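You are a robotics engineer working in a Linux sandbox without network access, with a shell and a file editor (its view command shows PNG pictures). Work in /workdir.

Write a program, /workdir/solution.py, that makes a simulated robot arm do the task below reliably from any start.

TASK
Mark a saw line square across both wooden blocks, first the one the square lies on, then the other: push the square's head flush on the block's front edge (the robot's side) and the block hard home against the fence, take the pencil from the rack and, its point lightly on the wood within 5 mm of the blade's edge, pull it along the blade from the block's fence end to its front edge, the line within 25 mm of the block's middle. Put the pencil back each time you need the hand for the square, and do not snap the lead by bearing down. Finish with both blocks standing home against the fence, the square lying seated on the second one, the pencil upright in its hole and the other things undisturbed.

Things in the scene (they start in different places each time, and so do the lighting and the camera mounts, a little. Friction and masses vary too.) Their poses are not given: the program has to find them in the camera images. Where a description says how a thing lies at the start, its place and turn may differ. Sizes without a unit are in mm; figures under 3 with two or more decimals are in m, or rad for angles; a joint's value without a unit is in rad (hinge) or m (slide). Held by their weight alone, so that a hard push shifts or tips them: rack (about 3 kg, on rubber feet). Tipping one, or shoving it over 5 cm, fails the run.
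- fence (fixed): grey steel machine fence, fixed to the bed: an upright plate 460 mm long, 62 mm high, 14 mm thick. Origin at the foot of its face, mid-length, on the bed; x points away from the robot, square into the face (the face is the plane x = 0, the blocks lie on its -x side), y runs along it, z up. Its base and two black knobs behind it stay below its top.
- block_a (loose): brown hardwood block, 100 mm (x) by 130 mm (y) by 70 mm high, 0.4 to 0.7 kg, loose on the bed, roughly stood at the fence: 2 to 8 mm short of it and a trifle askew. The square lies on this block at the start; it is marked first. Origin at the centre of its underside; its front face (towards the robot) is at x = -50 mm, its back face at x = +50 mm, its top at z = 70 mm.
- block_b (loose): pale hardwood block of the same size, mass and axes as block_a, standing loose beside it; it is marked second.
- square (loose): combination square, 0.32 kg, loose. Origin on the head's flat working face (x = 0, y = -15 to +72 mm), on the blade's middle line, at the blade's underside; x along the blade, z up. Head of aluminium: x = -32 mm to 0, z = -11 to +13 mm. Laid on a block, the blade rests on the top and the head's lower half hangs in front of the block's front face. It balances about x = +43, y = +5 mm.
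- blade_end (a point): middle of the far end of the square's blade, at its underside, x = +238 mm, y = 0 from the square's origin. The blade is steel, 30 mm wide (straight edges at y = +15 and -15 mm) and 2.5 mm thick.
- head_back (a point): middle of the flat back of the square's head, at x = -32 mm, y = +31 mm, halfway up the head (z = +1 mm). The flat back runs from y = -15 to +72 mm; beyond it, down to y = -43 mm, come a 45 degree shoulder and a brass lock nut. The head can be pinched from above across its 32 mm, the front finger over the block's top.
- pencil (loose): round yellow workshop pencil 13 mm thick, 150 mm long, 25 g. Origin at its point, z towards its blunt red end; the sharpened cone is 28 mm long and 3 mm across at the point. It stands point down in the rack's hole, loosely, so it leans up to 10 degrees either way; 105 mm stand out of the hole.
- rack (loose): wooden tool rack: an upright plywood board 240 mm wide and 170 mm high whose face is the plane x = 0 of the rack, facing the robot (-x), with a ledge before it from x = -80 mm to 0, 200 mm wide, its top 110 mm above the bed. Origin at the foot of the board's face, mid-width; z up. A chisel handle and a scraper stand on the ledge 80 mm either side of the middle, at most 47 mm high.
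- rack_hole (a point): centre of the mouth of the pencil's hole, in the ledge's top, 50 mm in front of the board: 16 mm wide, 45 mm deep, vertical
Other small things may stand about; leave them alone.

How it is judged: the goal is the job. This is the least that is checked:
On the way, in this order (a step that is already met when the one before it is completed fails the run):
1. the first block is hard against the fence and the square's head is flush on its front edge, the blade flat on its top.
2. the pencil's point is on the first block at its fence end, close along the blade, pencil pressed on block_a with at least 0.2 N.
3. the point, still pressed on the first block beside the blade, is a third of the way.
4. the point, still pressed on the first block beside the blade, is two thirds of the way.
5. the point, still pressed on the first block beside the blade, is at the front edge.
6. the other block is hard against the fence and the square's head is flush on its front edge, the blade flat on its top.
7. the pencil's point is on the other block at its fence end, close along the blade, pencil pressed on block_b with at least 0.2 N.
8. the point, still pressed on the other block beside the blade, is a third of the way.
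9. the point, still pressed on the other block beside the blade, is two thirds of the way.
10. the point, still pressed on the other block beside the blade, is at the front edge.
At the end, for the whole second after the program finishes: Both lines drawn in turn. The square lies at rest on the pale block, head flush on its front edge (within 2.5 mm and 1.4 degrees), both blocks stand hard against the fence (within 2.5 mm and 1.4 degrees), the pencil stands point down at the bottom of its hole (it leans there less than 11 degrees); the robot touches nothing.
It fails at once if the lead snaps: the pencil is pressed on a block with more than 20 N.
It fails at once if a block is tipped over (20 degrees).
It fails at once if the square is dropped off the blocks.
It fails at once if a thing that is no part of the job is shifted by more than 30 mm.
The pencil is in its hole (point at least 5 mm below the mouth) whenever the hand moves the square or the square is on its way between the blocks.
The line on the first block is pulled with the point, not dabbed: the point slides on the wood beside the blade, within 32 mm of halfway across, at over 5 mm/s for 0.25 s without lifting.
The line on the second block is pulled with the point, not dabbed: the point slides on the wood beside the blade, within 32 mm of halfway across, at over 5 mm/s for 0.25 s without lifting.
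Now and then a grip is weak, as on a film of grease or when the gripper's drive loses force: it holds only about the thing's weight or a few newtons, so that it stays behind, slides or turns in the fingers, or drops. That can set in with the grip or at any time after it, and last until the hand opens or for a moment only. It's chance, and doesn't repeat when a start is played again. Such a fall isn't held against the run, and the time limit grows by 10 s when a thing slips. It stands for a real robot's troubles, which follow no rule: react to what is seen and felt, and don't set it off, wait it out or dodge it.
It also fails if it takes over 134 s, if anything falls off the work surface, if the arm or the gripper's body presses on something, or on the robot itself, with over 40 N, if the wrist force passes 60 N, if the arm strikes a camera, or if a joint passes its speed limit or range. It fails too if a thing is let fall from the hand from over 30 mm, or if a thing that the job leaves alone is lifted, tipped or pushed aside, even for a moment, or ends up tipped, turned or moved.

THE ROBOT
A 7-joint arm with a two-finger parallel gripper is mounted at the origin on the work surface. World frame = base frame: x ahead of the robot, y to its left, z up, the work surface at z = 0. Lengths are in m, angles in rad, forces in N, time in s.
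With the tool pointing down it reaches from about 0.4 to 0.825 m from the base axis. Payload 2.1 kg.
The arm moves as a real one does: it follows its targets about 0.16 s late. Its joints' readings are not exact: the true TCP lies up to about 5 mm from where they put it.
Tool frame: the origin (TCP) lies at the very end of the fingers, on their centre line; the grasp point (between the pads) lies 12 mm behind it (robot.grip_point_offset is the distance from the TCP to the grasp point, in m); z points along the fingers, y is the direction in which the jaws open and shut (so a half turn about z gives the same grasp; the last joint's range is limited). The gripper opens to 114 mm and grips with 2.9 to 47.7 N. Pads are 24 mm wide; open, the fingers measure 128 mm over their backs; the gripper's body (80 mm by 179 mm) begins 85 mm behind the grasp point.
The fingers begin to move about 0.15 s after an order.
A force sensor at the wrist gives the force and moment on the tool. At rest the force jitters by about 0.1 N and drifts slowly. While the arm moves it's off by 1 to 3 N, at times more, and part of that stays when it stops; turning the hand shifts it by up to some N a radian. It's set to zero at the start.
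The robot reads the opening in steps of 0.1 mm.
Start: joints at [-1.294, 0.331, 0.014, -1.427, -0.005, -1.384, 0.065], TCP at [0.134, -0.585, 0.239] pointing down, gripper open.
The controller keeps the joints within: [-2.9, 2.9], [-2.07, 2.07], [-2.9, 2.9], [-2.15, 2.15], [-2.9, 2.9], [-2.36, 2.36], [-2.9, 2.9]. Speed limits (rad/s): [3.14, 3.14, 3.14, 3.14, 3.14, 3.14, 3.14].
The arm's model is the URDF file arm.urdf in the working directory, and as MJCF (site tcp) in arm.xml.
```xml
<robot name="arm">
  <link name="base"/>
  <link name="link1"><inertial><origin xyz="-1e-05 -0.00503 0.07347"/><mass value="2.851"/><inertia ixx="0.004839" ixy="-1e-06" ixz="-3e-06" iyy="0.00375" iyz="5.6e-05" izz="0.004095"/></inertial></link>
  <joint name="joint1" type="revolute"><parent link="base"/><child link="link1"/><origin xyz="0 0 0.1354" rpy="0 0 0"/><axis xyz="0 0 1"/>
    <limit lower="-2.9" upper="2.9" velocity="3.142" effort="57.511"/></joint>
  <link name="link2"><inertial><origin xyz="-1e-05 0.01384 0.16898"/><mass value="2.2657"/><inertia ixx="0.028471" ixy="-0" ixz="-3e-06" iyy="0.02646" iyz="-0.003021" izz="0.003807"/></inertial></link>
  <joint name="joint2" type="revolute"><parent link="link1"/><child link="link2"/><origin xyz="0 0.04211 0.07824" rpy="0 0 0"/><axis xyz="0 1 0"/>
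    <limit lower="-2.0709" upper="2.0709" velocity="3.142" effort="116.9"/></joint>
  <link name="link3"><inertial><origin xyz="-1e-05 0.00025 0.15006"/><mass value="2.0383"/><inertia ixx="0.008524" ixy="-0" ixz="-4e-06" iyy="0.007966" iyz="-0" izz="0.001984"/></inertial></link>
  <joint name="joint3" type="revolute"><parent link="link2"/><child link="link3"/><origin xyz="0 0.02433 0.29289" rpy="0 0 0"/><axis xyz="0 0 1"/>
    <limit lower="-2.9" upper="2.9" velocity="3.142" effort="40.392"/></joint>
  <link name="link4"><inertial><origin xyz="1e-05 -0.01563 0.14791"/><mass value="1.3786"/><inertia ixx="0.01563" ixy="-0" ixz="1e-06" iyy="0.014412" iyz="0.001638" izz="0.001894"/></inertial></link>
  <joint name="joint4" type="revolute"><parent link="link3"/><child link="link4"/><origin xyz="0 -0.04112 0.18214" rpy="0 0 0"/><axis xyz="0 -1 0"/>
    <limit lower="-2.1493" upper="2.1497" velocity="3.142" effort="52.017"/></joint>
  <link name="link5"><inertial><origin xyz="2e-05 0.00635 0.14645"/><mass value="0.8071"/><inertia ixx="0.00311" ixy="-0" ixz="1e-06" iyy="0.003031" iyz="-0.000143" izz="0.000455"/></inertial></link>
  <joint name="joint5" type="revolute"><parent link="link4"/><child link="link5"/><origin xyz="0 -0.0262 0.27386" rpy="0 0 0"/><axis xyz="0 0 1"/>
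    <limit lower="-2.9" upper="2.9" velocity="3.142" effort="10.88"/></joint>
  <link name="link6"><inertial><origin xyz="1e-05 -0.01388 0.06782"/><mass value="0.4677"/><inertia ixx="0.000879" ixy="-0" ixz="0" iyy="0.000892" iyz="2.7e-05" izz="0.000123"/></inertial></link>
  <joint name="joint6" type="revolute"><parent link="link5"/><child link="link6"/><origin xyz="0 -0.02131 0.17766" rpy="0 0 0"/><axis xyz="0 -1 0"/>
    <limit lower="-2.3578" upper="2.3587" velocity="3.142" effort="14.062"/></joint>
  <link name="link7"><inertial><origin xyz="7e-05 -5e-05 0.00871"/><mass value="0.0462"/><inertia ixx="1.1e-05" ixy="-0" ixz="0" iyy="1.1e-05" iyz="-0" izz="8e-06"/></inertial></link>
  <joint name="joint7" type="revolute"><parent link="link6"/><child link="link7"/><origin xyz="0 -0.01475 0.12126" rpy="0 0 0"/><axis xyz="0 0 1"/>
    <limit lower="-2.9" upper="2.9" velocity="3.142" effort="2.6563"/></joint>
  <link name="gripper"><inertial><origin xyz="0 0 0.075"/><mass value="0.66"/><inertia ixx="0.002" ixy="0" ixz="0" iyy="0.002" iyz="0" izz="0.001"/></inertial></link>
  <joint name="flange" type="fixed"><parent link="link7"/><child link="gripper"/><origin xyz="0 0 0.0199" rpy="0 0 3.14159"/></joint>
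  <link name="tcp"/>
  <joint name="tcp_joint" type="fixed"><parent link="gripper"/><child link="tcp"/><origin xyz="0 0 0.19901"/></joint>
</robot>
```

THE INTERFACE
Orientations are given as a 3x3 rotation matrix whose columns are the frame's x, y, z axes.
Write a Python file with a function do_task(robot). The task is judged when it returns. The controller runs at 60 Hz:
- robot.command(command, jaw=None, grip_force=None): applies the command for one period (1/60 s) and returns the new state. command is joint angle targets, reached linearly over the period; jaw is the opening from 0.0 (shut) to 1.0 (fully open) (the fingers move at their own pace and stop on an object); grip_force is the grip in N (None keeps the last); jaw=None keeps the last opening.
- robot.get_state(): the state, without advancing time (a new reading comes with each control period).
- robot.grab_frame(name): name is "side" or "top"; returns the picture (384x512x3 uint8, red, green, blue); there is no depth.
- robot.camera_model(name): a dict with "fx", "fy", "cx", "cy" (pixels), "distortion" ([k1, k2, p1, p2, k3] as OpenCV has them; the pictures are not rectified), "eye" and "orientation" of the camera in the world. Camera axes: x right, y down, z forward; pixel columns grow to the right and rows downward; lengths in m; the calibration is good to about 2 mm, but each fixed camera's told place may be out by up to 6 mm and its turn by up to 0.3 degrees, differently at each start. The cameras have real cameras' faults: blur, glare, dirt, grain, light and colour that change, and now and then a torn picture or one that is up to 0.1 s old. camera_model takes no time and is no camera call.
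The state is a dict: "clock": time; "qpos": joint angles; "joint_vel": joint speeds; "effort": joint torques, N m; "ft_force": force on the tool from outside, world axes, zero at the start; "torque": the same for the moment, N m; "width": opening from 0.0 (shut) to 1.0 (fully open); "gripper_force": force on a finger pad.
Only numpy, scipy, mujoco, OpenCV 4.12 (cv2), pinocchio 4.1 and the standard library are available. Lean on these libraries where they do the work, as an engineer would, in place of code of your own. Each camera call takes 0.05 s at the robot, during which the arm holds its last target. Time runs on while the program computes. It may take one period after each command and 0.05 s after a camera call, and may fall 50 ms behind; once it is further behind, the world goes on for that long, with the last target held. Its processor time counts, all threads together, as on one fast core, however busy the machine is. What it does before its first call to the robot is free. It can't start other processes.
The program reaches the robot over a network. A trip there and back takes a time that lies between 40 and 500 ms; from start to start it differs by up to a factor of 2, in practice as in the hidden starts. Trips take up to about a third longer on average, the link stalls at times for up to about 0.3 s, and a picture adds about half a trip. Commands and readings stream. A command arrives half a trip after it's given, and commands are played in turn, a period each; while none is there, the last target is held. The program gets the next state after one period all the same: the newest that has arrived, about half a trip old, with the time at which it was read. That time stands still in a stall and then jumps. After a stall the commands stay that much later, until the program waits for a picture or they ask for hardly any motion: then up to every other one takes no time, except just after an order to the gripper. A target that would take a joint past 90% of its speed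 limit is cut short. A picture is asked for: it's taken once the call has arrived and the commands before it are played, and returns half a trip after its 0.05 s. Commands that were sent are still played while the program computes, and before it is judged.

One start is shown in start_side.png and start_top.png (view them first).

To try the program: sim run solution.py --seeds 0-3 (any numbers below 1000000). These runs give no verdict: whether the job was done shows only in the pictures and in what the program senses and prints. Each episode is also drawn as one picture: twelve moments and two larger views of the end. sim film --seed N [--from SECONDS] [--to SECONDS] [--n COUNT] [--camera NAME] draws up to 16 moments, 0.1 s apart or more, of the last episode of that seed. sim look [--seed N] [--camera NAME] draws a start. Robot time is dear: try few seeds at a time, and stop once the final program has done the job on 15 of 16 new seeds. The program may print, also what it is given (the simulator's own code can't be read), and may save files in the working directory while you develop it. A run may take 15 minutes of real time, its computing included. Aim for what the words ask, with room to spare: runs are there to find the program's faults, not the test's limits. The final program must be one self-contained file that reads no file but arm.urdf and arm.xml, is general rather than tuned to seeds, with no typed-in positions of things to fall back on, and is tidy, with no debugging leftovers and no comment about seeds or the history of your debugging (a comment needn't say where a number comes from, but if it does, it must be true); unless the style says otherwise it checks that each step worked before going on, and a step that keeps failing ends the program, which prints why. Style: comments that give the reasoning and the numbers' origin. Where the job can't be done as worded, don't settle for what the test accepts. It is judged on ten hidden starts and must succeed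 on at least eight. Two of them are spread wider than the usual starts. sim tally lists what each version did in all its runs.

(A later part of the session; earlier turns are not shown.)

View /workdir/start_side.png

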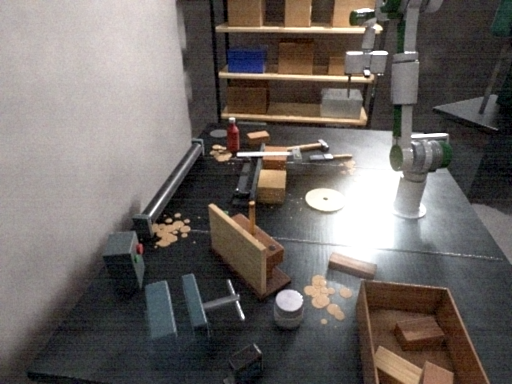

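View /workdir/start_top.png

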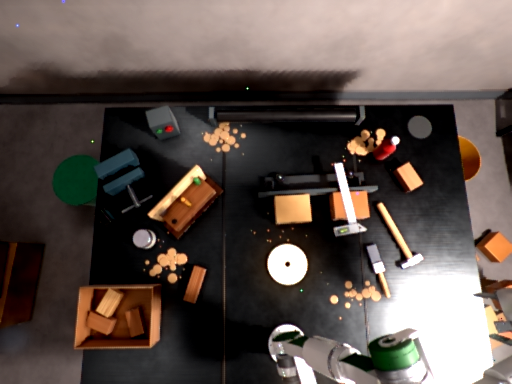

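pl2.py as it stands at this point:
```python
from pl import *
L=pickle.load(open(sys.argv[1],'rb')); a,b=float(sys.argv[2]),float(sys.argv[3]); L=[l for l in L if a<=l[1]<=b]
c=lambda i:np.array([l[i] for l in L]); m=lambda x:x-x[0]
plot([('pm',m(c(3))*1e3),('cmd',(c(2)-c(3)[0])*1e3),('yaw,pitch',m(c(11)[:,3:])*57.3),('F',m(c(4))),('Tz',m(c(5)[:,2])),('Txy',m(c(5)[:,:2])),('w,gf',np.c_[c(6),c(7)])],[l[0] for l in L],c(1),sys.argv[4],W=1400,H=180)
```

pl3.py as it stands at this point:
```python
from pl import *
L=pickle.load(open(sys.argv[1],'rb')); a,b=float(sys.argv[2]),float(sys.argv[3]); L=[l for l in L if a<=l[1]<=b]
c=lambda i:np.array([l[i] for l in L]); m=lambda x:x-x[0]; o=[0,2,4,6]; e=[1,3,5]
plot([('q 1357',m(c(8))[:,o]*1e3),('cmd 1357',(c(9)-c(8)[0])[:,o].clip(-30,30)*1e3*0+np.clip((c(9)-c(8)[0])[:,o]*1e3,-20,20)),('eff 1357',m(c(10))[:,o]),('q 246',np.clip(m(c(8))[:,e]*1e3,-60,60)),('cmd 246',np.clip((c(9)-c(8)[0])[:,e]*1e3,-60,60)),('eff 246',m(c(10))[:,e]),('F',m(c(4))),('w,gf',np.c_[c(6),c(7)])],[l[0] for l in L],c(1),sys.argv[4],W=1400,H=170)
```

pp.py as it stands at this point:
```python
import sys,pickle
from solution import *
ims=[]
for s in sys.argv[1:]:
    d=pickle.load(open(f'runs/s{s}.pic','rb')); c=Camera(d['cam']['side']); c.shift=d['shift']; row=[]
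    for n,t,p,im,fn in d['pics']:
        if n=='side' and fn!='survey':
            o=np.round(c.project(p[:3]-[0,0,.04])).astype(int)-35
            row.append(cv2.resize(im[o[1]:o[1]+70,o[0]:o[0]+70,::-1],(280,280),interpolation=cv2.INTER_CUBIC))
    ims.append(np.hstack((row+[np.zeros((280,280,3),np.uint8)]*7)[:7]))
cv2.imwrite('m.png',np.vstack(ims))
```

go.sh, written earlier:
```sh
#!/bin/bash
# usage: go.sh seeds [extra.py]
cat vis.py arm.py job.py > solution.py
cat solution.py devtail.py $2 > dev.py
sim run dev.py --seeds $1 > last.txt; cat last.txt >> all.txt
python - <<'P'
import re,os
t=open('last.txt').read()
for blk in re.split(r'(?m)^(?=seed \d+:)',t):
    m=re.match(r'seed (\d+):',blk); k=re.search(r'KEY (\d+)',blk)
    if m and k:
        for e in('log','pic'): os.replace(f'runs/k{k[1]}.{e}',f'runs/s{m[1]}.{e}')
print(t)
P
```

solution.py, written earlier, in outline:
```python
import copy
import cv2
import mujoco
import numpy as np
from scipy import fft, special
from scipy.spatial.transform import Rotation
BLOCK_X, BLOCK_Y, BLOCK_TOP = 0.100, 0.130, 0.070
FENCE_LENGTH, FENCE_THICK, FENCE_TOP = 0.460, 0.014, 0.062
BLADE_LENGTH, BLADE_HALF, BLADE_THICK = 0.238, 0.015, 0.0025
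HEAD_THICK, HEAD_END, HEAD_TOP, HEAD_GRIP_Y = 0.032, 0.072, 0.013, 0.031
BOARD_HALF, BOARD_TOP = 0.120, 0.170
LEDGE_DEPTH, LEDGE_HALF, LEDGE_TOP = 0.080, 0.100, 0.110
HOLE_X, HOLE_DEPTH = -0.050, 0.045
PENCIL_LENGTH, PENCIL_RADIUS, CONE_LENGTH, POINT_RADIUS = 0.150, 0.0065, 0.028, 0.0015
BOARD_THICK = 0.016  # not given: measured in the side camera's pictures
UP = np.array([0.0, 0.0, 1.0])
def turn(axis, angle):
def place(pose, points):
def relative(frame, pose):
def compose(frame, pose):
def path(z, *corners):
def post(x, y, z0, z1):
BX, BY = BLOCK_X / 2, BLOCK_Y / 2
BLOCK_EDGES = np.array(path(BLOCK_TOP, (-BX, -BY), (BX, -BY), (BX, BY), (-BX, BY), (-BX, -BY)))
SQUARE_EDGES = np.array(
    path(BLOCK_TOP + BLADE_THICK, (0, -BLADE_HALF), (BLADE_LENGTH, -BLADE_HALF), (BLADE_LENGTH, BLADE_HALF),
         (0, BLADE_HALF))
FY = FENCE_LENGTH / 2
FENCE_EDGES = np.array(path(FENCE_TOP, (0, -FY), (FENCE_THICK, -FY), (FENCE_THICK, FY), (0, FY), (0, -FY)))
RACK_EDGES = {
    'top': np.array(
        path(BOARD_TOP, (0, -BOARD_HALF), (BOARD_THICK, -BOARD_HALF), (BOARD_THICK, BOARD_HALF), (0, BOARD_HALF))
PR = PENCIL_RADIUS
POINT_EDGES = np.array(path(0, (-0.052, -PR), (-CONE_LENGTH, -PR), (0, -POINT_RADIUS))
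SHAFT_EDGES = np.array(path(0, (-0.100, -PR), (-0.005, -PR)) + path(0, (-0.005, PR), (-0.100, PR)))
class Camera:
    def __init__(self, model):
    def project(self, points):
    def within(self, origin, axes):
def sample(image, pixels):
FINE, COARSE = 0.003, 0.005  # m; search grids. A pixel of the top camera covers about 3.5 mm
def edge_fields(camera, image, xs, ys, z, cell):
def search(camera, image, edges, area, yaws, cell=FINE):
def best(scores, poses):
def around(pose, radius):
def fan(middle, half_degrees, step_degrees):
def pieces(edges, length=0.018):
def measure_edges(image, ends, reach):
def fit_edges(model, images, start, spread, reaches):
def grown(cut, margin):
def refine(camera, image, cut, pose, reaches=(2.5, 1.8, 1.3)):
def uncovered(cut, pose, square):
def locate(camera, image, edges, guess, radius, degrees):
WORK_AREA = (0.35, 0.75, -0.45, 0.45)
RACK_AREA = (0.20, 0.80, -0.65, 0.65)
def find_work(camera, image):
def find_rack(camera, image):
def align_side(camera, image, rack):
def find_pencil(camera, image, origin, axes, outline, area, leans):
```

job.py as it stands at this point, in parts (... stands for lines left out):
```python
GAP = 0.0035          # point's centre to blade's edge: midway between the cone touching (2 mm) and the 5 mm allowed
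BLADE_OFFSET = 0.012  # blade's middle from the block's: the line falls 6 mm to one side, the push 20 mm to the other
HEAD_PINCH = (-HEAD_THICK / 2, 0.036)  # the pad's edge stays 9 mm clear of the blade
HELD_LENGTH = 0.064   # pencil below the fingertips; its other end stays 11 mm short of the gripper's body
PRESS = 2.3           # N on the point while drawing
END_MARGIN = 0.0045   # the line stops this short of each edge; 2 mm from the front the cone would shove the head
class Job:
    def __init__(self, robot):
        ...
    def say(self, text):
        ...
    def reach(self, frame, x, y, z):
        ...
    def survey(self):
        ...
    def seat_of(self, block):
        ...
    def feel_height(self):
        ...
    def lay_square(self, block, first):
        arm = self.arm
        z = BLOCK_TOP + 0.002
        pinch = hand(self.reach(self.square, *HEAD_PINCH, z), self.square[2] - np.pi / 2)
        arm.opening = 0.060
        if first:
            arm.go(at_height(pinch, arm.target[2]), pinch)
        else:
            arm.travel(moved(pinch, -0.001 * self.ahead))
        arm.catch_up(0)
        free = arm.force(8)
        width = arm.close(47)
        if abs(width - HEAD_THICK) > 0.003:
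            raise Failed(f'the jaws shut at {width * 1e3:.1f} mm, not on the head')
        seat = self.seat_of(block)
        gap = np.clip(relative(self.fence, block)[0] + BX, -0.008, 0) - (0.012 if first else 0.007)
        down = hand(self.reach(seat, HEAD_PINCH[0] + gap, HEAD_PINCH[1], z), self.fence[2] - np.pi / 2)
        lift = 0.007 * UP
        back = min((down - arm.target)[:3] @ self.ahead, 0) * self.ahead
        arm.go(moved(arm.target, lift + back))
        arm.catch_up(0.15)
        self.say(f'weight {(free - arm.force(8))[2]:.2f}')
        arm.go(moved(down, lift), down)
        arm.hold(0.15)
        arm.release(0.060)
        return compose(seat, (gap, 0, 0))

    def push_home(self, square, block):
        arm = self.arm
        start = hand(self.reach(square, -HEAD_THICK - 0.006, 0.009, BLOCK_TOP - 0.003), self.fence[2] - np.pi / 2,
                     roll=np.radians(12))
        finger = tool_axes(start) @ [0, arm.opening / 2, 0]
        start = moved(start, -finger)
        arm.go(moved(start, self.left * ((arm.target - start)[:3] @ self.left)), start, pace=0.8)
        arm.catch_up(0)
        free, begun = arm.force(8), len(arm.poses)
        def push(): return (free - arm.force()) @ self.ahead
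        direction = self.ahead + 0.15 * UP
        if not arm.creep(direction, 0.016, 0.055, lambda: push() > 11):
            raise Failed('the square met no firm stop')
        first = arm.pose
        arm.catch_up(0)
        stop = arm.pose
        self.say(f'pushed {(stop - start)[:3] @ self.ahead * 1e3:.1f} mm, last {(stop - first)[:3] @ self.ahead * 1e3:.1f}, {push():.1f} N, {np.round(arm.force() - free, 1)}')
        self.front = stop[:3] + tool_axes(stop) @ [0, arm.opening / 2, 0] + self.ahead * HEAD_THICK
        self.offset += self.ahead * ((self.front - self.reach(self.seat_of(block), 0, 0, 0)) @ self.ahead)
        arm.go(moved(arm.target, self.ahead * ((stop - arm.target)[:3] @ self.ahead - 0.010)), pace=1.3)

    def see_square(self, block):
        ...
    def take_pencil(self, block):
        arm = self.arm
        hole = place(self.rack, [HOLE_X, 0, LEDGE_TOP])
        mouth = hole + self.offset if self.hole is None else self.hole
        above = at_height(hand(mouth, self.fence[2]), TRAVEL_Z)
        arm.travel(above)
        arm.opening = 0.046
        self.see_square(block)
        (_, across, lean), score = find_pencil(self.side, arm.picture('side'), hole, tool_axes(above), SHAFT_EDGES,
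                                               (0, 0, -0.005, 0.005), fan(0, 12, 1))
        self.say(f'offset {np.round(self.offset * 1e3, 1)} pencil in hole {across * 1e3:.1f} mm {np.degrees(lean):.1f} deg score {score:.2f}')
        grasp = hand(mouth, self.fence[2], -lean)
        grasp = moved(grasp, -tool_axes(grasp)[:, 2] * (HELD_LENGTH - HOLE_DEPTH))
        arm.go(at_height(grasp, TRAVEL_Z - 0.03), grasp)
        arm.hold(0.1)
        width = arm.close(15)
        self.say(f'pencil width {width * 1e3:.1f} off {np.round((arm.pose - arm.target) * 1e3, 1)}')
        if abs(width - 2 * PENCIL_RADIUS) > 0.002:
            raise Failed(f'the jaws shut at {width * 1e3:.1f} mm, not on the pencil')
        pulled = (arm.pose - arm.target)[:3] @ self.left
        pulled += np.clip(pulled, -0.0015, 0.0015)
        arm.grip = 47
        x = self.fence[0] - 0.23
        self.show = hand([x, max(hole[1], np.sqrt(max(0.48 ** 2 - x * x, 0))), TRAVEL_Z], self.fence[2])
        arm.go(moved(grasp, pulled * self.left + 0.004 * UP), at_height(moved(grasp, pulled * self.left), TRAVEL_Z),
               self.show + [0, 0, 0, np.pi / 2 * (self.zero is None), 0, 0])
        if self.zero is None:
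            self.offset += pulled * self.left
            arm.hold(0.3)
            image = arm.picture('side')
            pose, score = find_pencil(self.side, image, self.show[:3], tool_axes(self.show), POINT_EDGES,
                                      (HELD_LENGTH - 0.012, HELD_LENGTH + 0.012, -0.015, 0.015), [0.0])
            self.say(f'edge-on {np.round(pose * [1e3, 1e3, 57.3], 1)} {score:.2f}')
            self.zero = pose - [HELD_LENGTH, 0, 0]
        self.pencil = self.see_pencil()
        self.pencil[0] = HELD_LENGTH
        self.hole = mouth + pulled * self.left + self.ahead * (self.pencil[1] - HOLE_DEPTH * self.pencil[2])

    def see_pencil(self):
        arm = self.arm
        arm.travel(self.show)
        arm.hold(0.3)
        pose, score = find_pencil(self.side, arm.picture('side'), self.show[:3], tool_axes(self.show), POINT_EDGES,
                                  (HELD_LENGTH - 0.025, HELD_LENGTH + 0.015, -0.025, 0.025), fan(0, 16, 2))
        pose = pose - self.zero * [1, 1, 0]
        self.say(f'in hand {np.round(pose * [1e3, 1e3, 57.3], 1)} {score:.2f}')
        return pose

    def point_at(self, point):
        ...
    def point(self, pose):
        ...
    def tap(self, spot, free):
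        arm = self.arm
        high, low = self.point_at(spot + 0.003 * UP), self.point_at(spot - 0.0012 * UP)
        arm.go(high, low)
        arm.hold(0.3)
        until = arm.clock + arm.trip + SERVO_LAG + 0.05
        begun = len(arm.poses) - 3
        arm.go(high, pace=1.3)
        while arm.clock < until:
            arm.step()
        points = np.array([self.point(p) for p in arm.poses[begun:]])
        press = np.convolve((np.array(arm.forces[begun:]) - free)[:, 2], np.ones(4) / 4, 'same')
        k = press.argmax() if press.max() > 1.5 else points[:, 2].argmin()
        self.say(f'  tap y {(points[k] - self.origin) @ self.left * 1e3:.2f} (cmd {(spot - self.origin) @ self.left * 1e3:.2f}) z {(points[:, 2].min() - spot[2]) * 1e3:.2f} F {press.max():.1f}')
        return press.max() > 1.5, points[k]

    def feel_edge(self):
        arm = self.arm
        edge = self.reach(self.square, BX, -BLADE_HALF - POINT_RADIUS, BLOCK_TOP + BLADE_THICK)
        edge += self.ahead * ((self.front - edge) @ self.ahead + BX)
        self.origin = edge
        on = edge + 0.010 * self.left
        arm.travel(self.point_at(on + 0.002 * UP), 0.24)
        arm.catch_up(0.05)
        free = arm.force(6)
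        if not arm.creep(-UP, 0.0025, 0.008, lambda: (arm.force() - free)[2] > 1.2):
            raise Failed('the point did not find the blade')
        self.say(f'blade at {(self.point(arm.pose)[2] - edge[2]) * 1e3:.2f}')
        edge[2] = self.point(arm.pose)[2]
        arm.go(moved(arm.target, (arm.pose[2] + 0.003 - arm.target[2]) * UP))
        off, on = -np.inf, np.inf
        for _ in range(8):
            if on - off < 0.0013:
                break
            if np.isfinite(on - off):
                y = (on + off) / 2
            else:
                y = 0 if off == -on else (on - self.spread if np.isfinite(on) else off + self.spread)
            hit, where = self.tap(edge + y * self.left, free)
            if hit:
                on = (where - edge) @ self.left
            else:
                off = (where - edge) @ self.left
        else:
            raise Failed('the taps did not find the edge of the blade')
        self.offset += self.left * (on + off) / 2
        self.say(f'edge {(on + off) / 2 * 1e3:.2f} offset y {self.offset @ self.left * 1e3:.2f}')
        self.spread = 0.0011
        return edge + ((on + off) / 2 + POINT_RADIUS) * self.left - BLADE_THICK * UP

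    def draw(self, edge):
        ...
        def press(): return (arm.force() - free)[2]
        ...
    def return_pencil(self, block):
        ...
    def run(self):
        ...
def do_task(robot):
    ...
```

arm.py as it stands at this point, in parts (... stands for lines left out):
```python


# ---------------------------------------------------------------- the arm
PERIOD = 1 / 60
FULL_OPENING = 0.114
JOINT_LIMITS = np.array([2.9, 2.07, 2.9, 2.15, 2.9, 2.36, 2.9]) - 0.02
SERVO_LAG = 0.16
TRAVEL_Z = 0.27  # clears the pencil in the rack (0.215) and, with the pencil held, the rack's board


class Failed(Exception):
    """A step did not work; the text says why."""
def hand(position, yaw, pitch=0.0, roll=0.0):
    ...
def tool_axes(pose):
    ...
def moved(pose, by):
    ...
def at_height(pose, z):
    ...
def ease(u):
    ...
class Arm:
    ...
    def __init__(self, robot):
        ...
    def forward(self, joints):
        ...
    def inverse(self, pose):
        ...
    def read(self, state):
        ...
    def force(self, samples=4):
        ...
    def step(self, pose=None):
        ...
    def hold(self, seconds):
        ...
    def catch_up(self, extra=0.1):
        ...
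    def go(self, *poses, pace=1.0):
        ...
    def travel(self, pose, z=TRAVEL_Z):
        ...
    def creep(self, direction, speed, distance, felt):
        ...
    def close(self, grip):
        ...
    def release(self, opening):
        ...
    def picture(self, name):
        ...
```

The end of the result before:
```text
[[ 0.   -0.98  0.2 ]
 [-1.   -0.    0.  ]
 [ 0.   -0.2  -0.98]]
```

```bash
cd /workdir; ./go.sh 0-1
```

```text
seed 0: ran (11.98 s, 0.2 s of it while the program computed)
  peaks (forces smoothed over 0.04 s; joint_speed as a share of its limit): {'wrist_N': 12.69, 'joint_speed': 0.58}
  printed:
       1.2 s  trip 0.28 scores [0.75 0.84 0.48 0.7 ]
       5.6 s  z offset 3.2
       8.6 s  weight 3.49
    Stopped: the hand pose [ 0.473  0.073  0.076 -1.515  0.     0.206] is out of reach
    KEY 3152981
seed 1: ran (46.68 s, 0.17 s of it while the program computed)
  peaks (forces smoothed over 0.04 s; joint_speed as a share of its limit): {'wrist_N': 21.76, 'joint_speed': 0.61}
  printed:
       1.7 s  trip 0.38 scores [0.69 0.5  0.51 0.58]
       6.1 s  z offset 3.2
       9.5 s  weight 3.57
      16.0 s  pushed 33.3 mm, last 0.6, 19.7 N, [-19.7  -0.9   6.9]
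      19.4 s  square seen [-2.03 -2.19 -0.28] score 0.61
      20.1 s  offset [7.1 0.4 3.2] pencil in hole 0.6 mm -0.6 deg score 0.45
      22.3 s  pencil width 12.6 off [  1.7  -6.5  -0.  -16.    3.7  -6.4]
      25.6 s  edge-on [73.6 -4.5  0.8] 0.37
      28.0 s  in hand [66.  -0.6  1.1] 0.37
      32.4 s  blade at -0.44
      34.4 s    tap y -1.32 (cmd 0.00) z 0.09 F 1.0
      35.9 s    tap y 1.39 (cmd 1.68) z 0.09 F 1.1
      37.4 s    tap y 4.58 (cmd 4.39) z 0.14 F 0.6
      38.9 s    tap y 7.35 (cmd 7.58) z 0.16 F 0.9
      40.4 s    tap y 10.89 (cmd 10.35) z 0.15 F 0.4
      41.9 s    tap y 13.58 (cmd 13.89) z 0.22 F 0.9
      43.4 s    tap y 16.47 (cmd 16.58) z 0.28 F 0.2
      45.0 s    tap y 19.73 (cmd 19.47) z 0.14 F 0.1
    Stopped: the taps did not find the edge of the blade
    KEY 2977921
seed 0 drawn, picture: /workdir/pics/film_24_0.png
seed 1 drawn, picture: /workdir/pics/film_24_1.png
2 run
```

```bash
cd /workdir; python pl2.py runs/s1.log 30.5 38 p.png; python pl3.py runs/s1.log 30.5 38 p2.png; python pp.py 1; python - <<'E'
from solution import *
class R:
    def get_state(s): return dict(qpos=np.array([0,.33,.017,-1.43,0,-1.38,0]),clock=0,width=1,ft_force=np.zeros(3))
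for z in(.075,.13,.27):
  for sg in (-1,1):
    a=Arm(R()); p=a.target.copy(); t=hand([.55,0,z],0)
    for u in np.linspace(0,1,30): a.joints=a.inverse(p+u*(t-p))
    try:
        while 1: t[0]+=sg*.002; a.joints=a.inverse(t)
    except Failed: print(z,t[0],a.joints.round(2))
E
```

View /workdir/p.png

View /workdir/p2.png

View /workdir/m.png

```text
0.075 0.4039999999999999 [ 0.07  0.09  0.02 -2.13 -0.   -0.93  0.09]
0.075 0.9060000000000004 [ 0.04  1.3   0.02 -0.1  -0.02 -1.74  0.04]
0.13 0.3699999999999999 [ 0.08 -0.06  0.02 -2.13  0.   -1.07  0.1 ]
0.13 0.8920000000000003 [ 0.04  1.24  0.02 -0.1  -0.02 -1.8   0.04]
0.27 0.21599999999999975 [ 0.14 -0.52  0.02 -2.13  0.01 -1.54  0.15]
0.27 0.8400000000000003 [ 0.04  1.1   0.02 -0.05 -0.02 -1.99  0.04]
```

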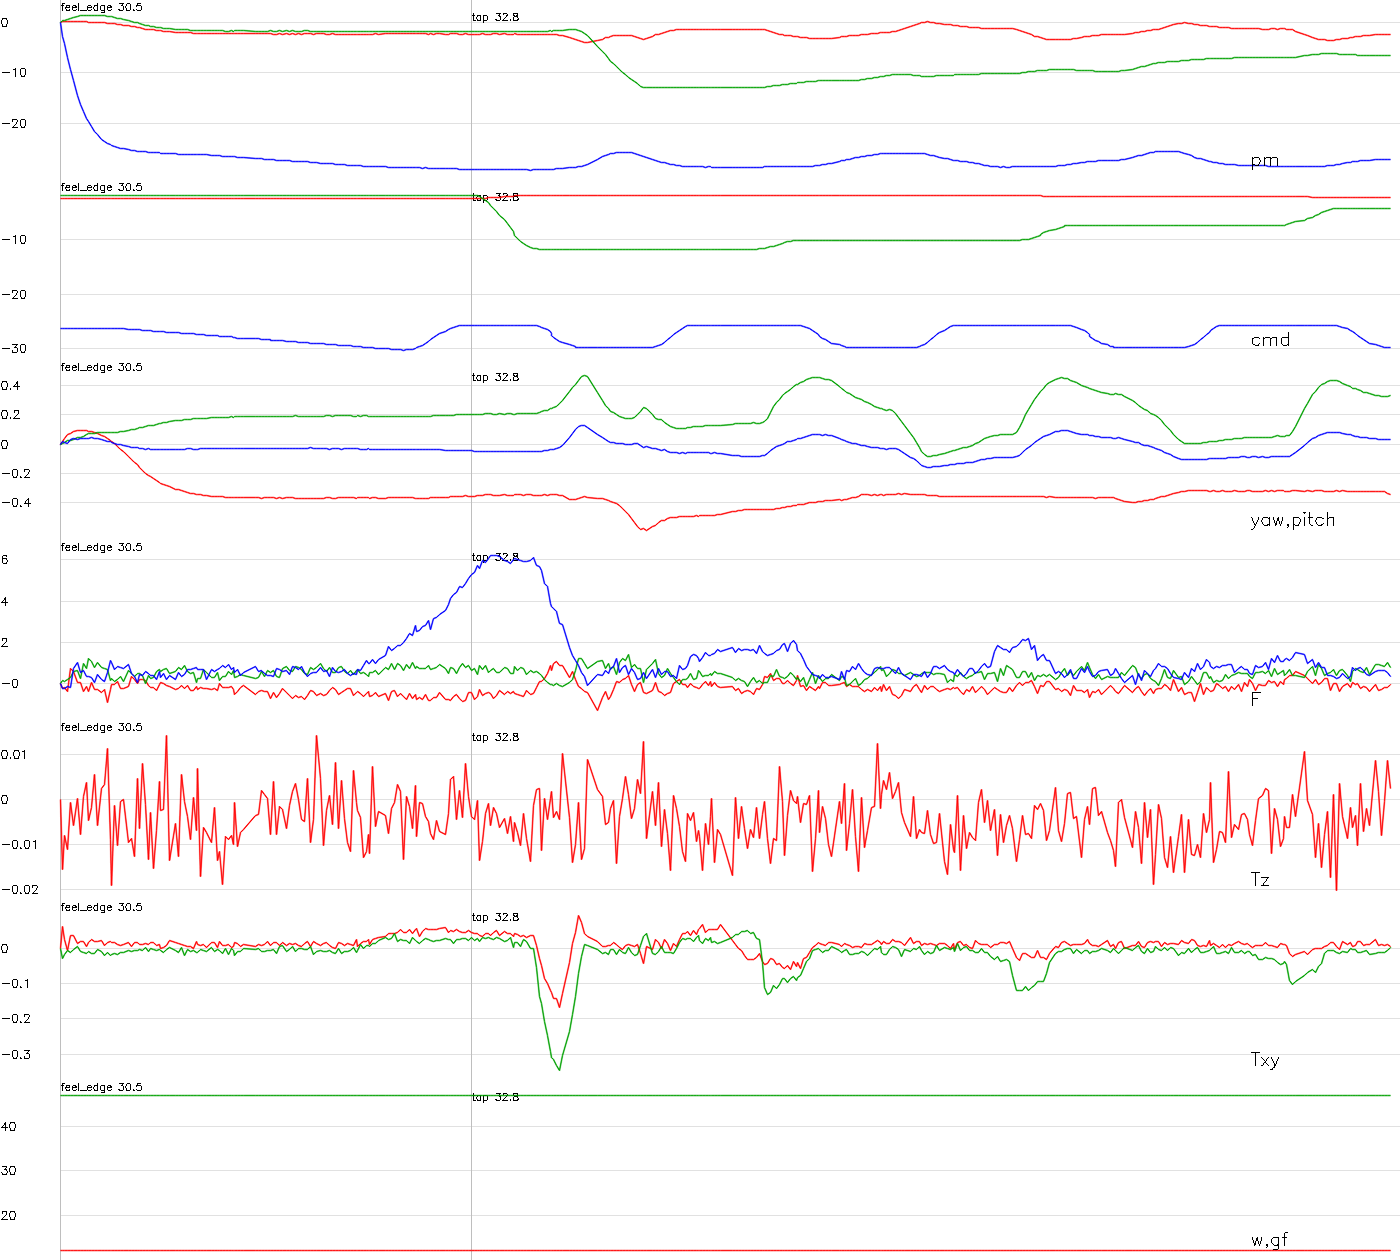

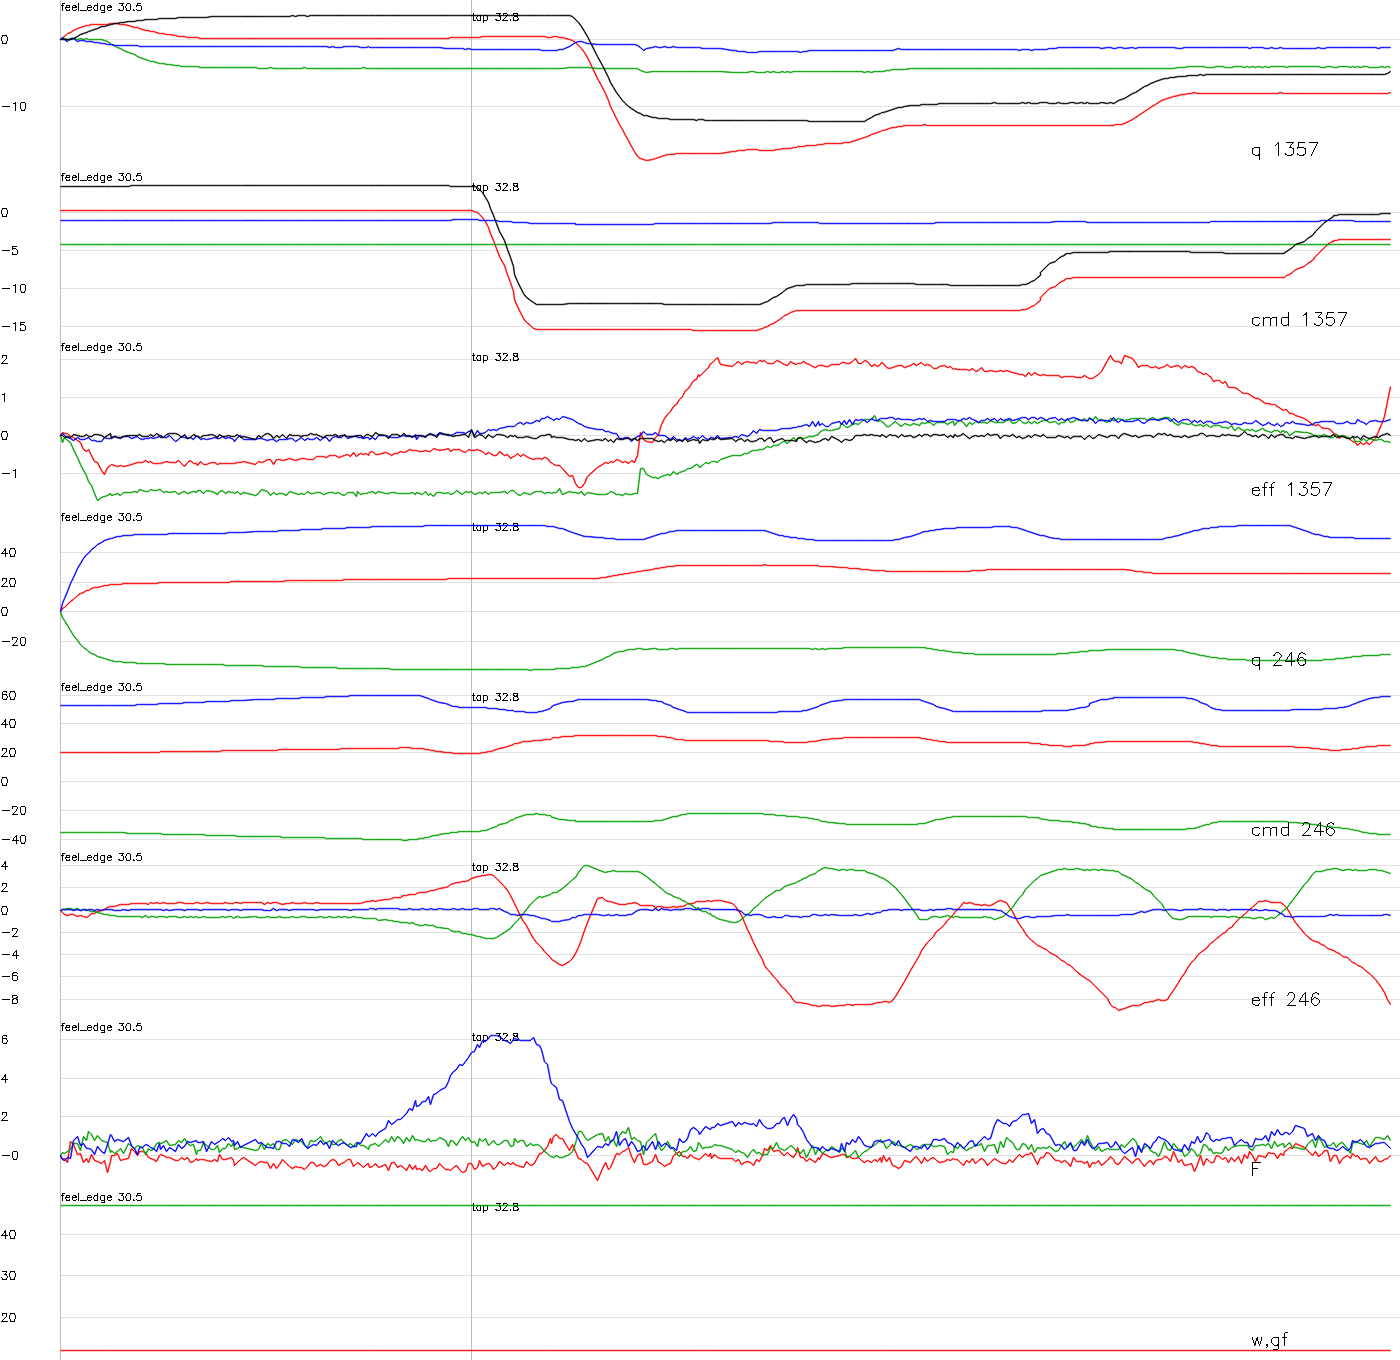

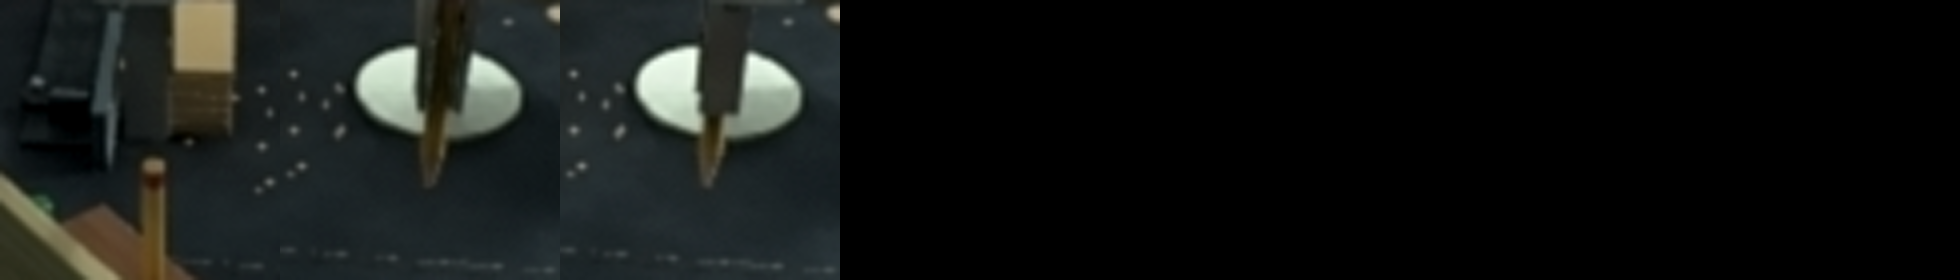

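```bash
cd /workdir; python - <<'E'
s=open('job.py').read()
s=s.replace("roll=np.radians(12))","roll=np.radians(5))").replace("BLOCK_TOP - 0.003), self","BLOCK_TOP - 0.002), self").replace("arm.release(0.060)","arm.release(FULL_OPENING)")
s=s.replace("spot + 0.003 * UP), self.point_at(spot - 0.0012 * UP)","spot + 0.005 * UP), self.point_at(spot - 0.0019 * UP)").replace("arm.pose[2] + 0.003 - arm.target[2]","arm.pose[2] + 0.005 - arm.target[2]")
s=s.replace("return press.max() > 1.5, points[k]","return points[:, 2].min() - spot[2] > -0.0007, points[k]")
s=s.replace("            self.offset += pulled * self.left\n","            self.offset += pulled * self.left\n            self.seen_at = self.show[:3] - self.offset\n").replace("self.show[:3], tool_axes","self.seen_at, tool_axes")
open('job.py','w').write(s)
s=open('arm.py').read()
s=s.replace("2.9]) - 0.02","2.9]) - 0.012")
open('arm.py','w').write(s)
E
./go.sh 0-1
```

```text
seed 0: ran (42.65 s, 0.17 s of it while the program computed)
  peaks (forces smoothed over 0.04 s; joint_speed as a share of its limit): {'wrist_N': 18.03, 'joint_speed': 0.6}
  printed:
       1.2 s  trip 0.28 scores [0.75 0.84 0.48 0.7 ]
       5.5 s  z offset 3.2
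       8.6 s  weight 3.24
      14.3 s  pushed 21.8 mm, last 0.0, 17.5 N, [-17.6   1.7   3.3]
      17.2 s  square seen [-0.3   0.01  0.38] score 0.88
      17.7 s  offset [-0.9 -0.1  3.2] pencil in hole 1.2 mm -0.1 deg score 0.50
      19.8 s  pencil width 12.6 off [-0.1  0.4  0.2  0.4 -0.3  0.5]
      22.9 s  edge-on [62.6  4.1 -0.3] 0.50
      25.2 s  in hand [66.8 -1.   0.6] 0.51
      29.0 s  blade at -0.25
      30.9 s    tap y -0.05 (cmd 0.00) z -1.21 F 0.3
      32.3 s    tap y 2.94 (cmd 2.95) z -1.46 F 0.2
      33.8 s    tap y 6.33 (cmd 5.94) z -1.28 F 0.0
      35.2 s    tap y 10.25 (cmd 9.33) z -1.36 F 0.0
      36.7 s    tap y 13.48 (cmd 13.25) z -1.37 F -0.1
      38.2 s    tap y 17.40 (cmd 16.48) z -1.31 F 0.0
      39.6 s    tap y 20.78 (cmd 20.40) z -1.30 F 0.0
      41.1 s    tap y 24.42 (cmd 23.78) z -1.33 F 0.1
    Stopped: the taps did not find the edge of the blade
    KEY 3152981
seed 1: ran (111.31 s, 0.47 s of it while the program computed)
  peaks (forces smoothed over 0.04 s; joint_speed as a share of its limit): {'wrist_N': 19.98, 'joint_speed': 0.58}
  printed:
       1.7 s  trip 0.38 scores [0.69 0.5  0.51 0.58]
       6.3 s  z offset 3.2
       9.7 s  weight 3.08
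      16.4 s  pushed 32.7 mm, last 0.1, 17.5 N, [-17.5  -0.4   0.3]
      19.8 s  square seen [-2.   -1.72 -0.03] score 0.62
      20.4 s  offset [6.5 0.4 3.2] pencil in hole 0.4 mm -0.7 deg score 0.45
      22.7 s  pencil width 12.6 off [  1.7  -6.6   0.  -16.7   4.4  -5.4]
      25.9 s  edge-on [66.1  1.8 -0.6] 0.39
      28.3 s  in hand [61.9  4.2  1.5] 0.35
      32.8 s  blade at -0.45
      34.8 s    tap y -1.61 (cmd 0.00) z -0.43 F 4.5
      36.3 s    tap y -5.42 (cmd -4.61) z -1.40 F 0.8
      37.9 s    tap y -3.99 (cmd -3.51) z -0.57 F 2.7
      39.4 s    tap y -5.39 (cmd -4.71) z -1.31 F 0.8
      40.9 s    tap y -5.10 (cmd -4.69) z -0.85 F 0.5
      40.9 s  edge -4.54 offset y -12.77
      44.1 s  touch [0.36 0.12 0.11] mm
      49.5 s  stroke x 0.4..-88.8 y -0.20..0.32 z -0.36..0.11 F 0.4..3.9 depth 0.35
      52.7 s  in hand [60.6  1.4 -1.5] 0.36
      53.3 s  square seen [-2.   -1.75 -0.02] score 0.57
      57.9 s  inserted [-0.1 -0.   0.6  0.1  0.2 -0.2] [-0.   0.2  0.8]
      63.8 s  weight 2.80
      70.5 s  pushed 22.1 mm, last 0.1, 18.8 N, [-18.9   1.6   3.3]
      73.7 s  square seen [-2.71 -3.32 -0.03] score 0.53
      74.3 s  offset [  8.3 -12.3   3.2] pencil in hole 1.0 mm 6.6 deg score 0.41
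      76.6 s  pencil width 12.6 off [ 0.2 -0.1  0.3 -0.3 -0.5 -0.1]
      79.3 s  in hand [63.1 -1.2  0.1] 0.36
      83.8 s  blade at -1.00
      85.8 s    tap y -0.28 (cmd 0.00) z -1.21 F 0.6
      87.3 s    tap y 0.85 (cmd 0.82) z -1.39 F 0.6
      88.8 s    tap y 1.14 (cmd 1.95) z -1.39 F 0.8
      90.3 s    tap y 1.57 (cmd 2.24) z -1.24 F 1.1
      91.9 s    tap y 2.76 (cmd 2.67) z -0.40 F 4.3
      91.9 s  edge 2.17 offset y -10.60
      94.9 s  touch [0.54 0.15 0.39] mm
     100.2 s  stroke x 0.5..-88.8 y -0.11..0.77 z -0.16..0.39 F 0.5..3.5 depth 0.44
     103.1 s  in hand [62.8 -4.  -1.3] 0.37
     103.8 s  square seen [-3.   -3.21 -0.19] score 0.49
     108.4 s  inserted [ 0.  -0.   0.5 -0.1  0.1 -0.1] [0.3 0.3 0.1]
    KEY 2977921
seed 0 drawn, picture: /workdir/pics/film_26_0.png
seed 1 drawn, picture: /workdir/pics/film_26_1.png
2 run
```

```bash
cd /workdir; python pl2.py runs/s0.log 27.5 34 p.png; python pl2.py runs/s1.log 92 101 p2.png; python pp.py 0 1
```

View /workdir/p.png

View /workdir/p2.png

View /workdir/m.png

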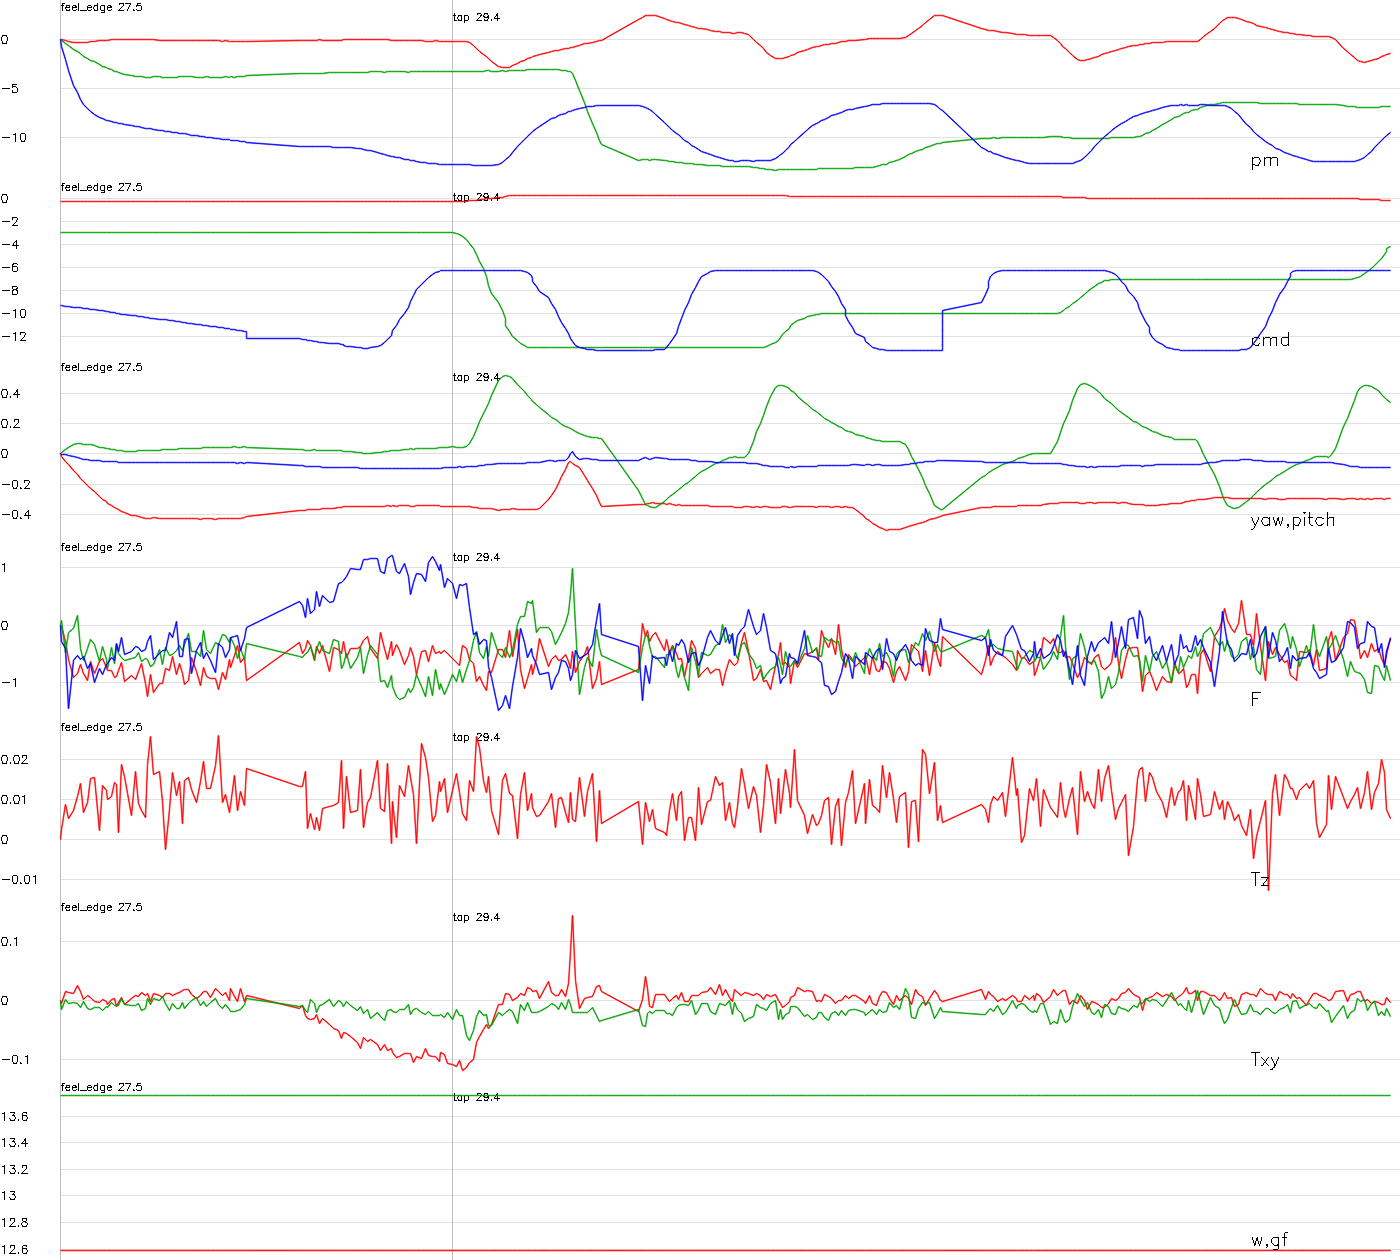

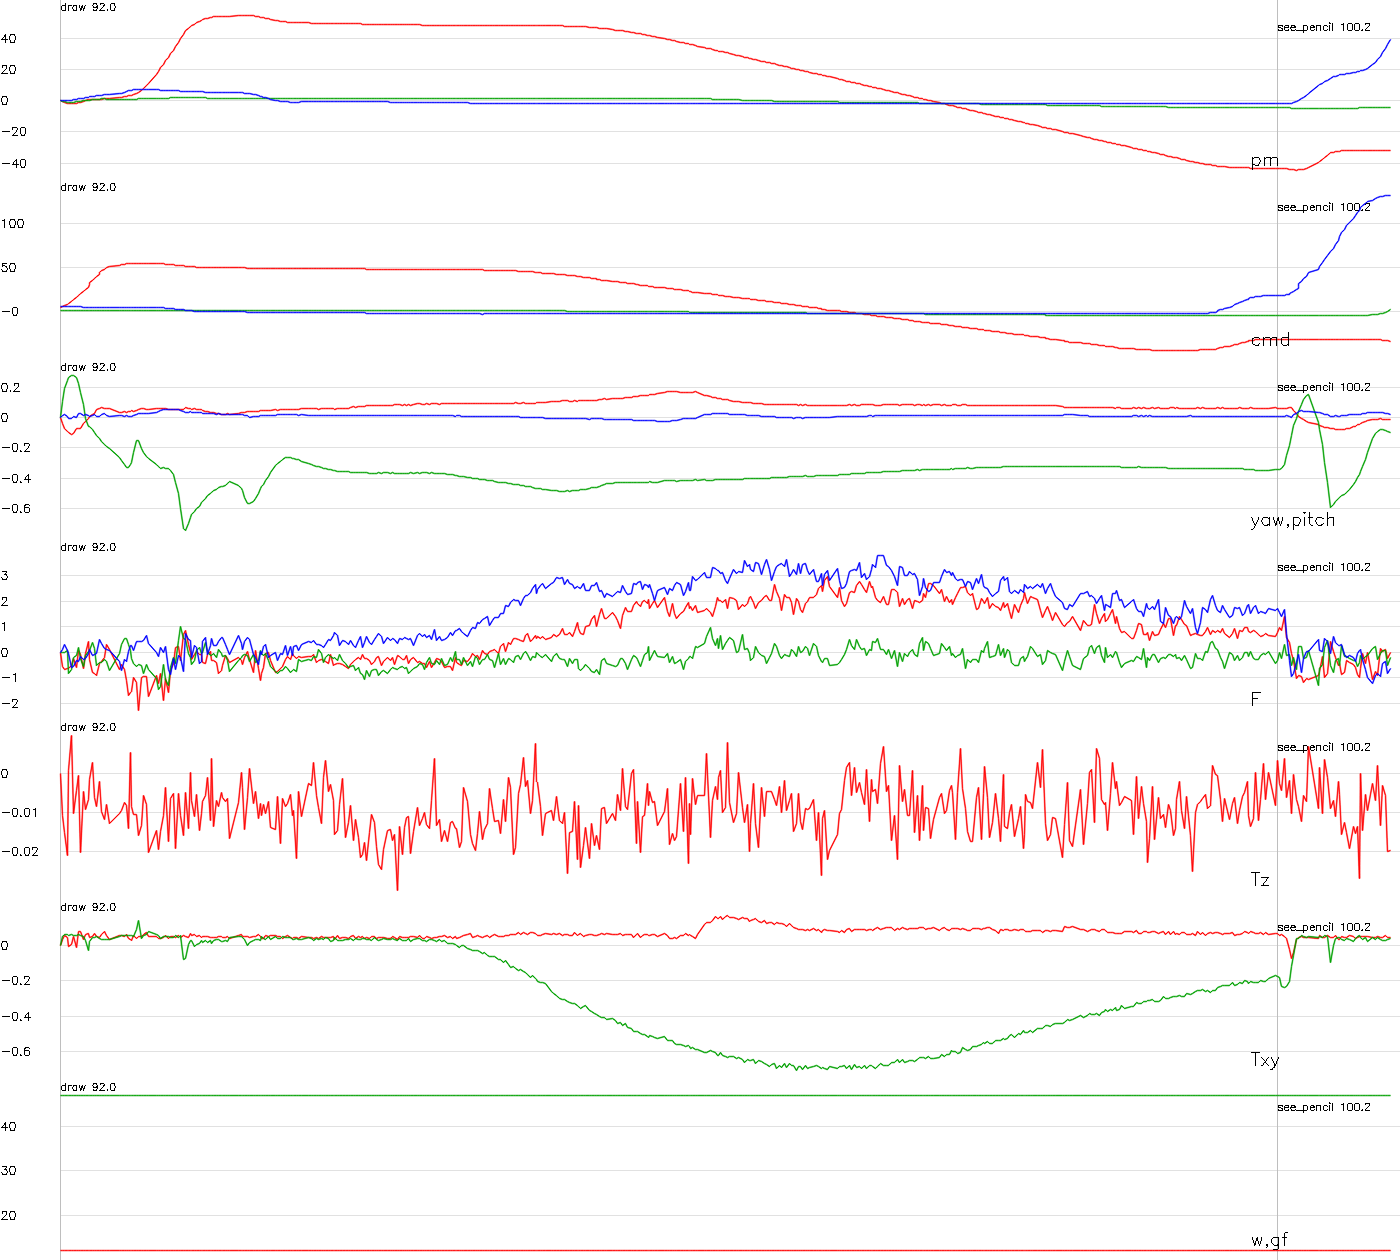

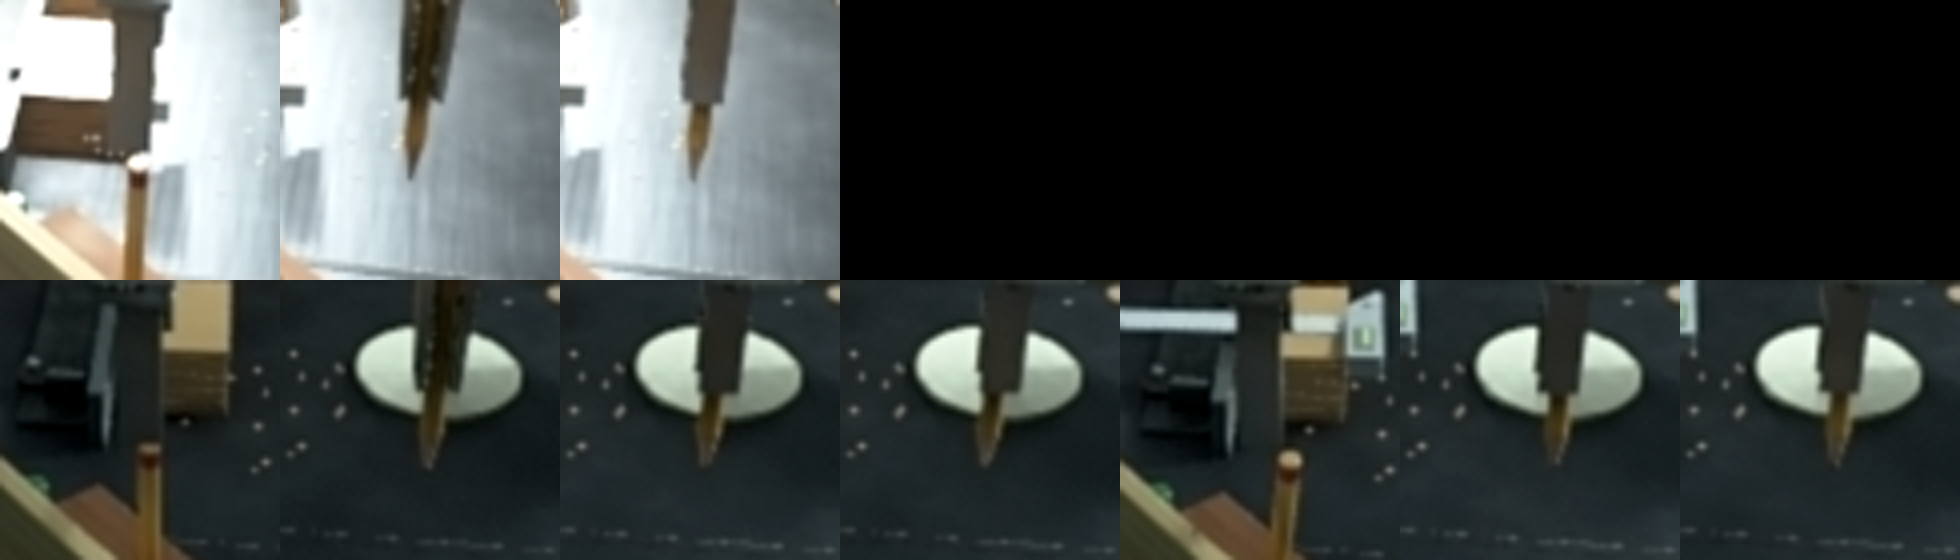

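```bash
cd /workdir; cat > gf.py <<'E'
import pickle,sys,numpy as np
for s in sys.argv[1:]:
    L=pickle.load(open(f'runs/s{s}.log','rb')); last=None; out=[]
    for i,l in enumerate(L[:-8]):
        g=[x[7] for x in L[i:i+8]]
        if max(g)-min(g)<1.0 and (last is None or abs(l[7]-last)>2): last=l[7]; out.append(f'{l[1]:.1f}:{l[7]:.1f}({l[6]:.1f})')
    print(s,' '.join(out))
E
python gf.py 0 1; sim tally
```

```text
0 1.4:0.0(114.0) 5.4:5.5(114.0) 5.7:1.0(114.0) 7.5:47.0(31.8) 10.0:0.2(32.3) 13.5:2.4(114.0) 13.8:4.8(114.0) 14.0:6.9(114.0) 15.0:0.6(114.0) 19.7:15.0(12.6) 20.1:47.0(12.1) 21.4:14.5(12.6)
1 2.1:0.0(114.0) 5.9:2.1(114.0) 6.3:6.9(114.0) 6.7:0.7(114.0) 8.5:46.4(32.0) 11.2:0.0(34.2) 15.2:2.1(114.0) 15.7:4.2(114.0) 16.0:6.2(114.0) 16.3:8.3(114.0) 17.2:0.9(114.0) 22.6:15.0(12.6) 23.1:47.0(12.1) 58.5:0.0(13.6) 62.6:47.1(31.8) 65.9:0.0(32.8) 69.1:2.3(114.0) 69.7:4.4(114.0) 70.0:6.4(114.0) 70.3:8.4(114.0) 71.4:0.6(114.0) 76.5:15.0(12.6) 77.0:47.0(12.1) 109.0:0.0(13.6)
version 1, cap.py: 2 runs, on seeds 0-1; peak wrist force 0 N, highest fall 0 mm, largest shift of a thing to be left alone 0 mm
version 2, cap.py: 18 runs, on seeds 2-19; peak wrist force 0 N, highest fall 0 mm, largest shift of a thing to be left alone 0 mm
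version 3, e1.py: 1 runs, on seeds 0; peak wrist force 38 N, highest fall 0 mm, largest shift of a thing to be left alone 0 mm
version 4, dev.py: 1 runs, on seeds 0; peak wrist force 24 N, highest fall 0 mm, largest shift of a thing to be left alone 0 mm
version 5, dev.py: 2 runs, on seeds 0-1; peak wrist force 22 N, highest fall 0 mm, largest shift of a thing to be left alone 0 mm
version 6, dev.py: 2 runs, on seeds 0-1; peak wrist force 20 N, highest fall 0 mm, largest shift of a thing to be left alone 0 mm
The program as it stands hasn't run.
```

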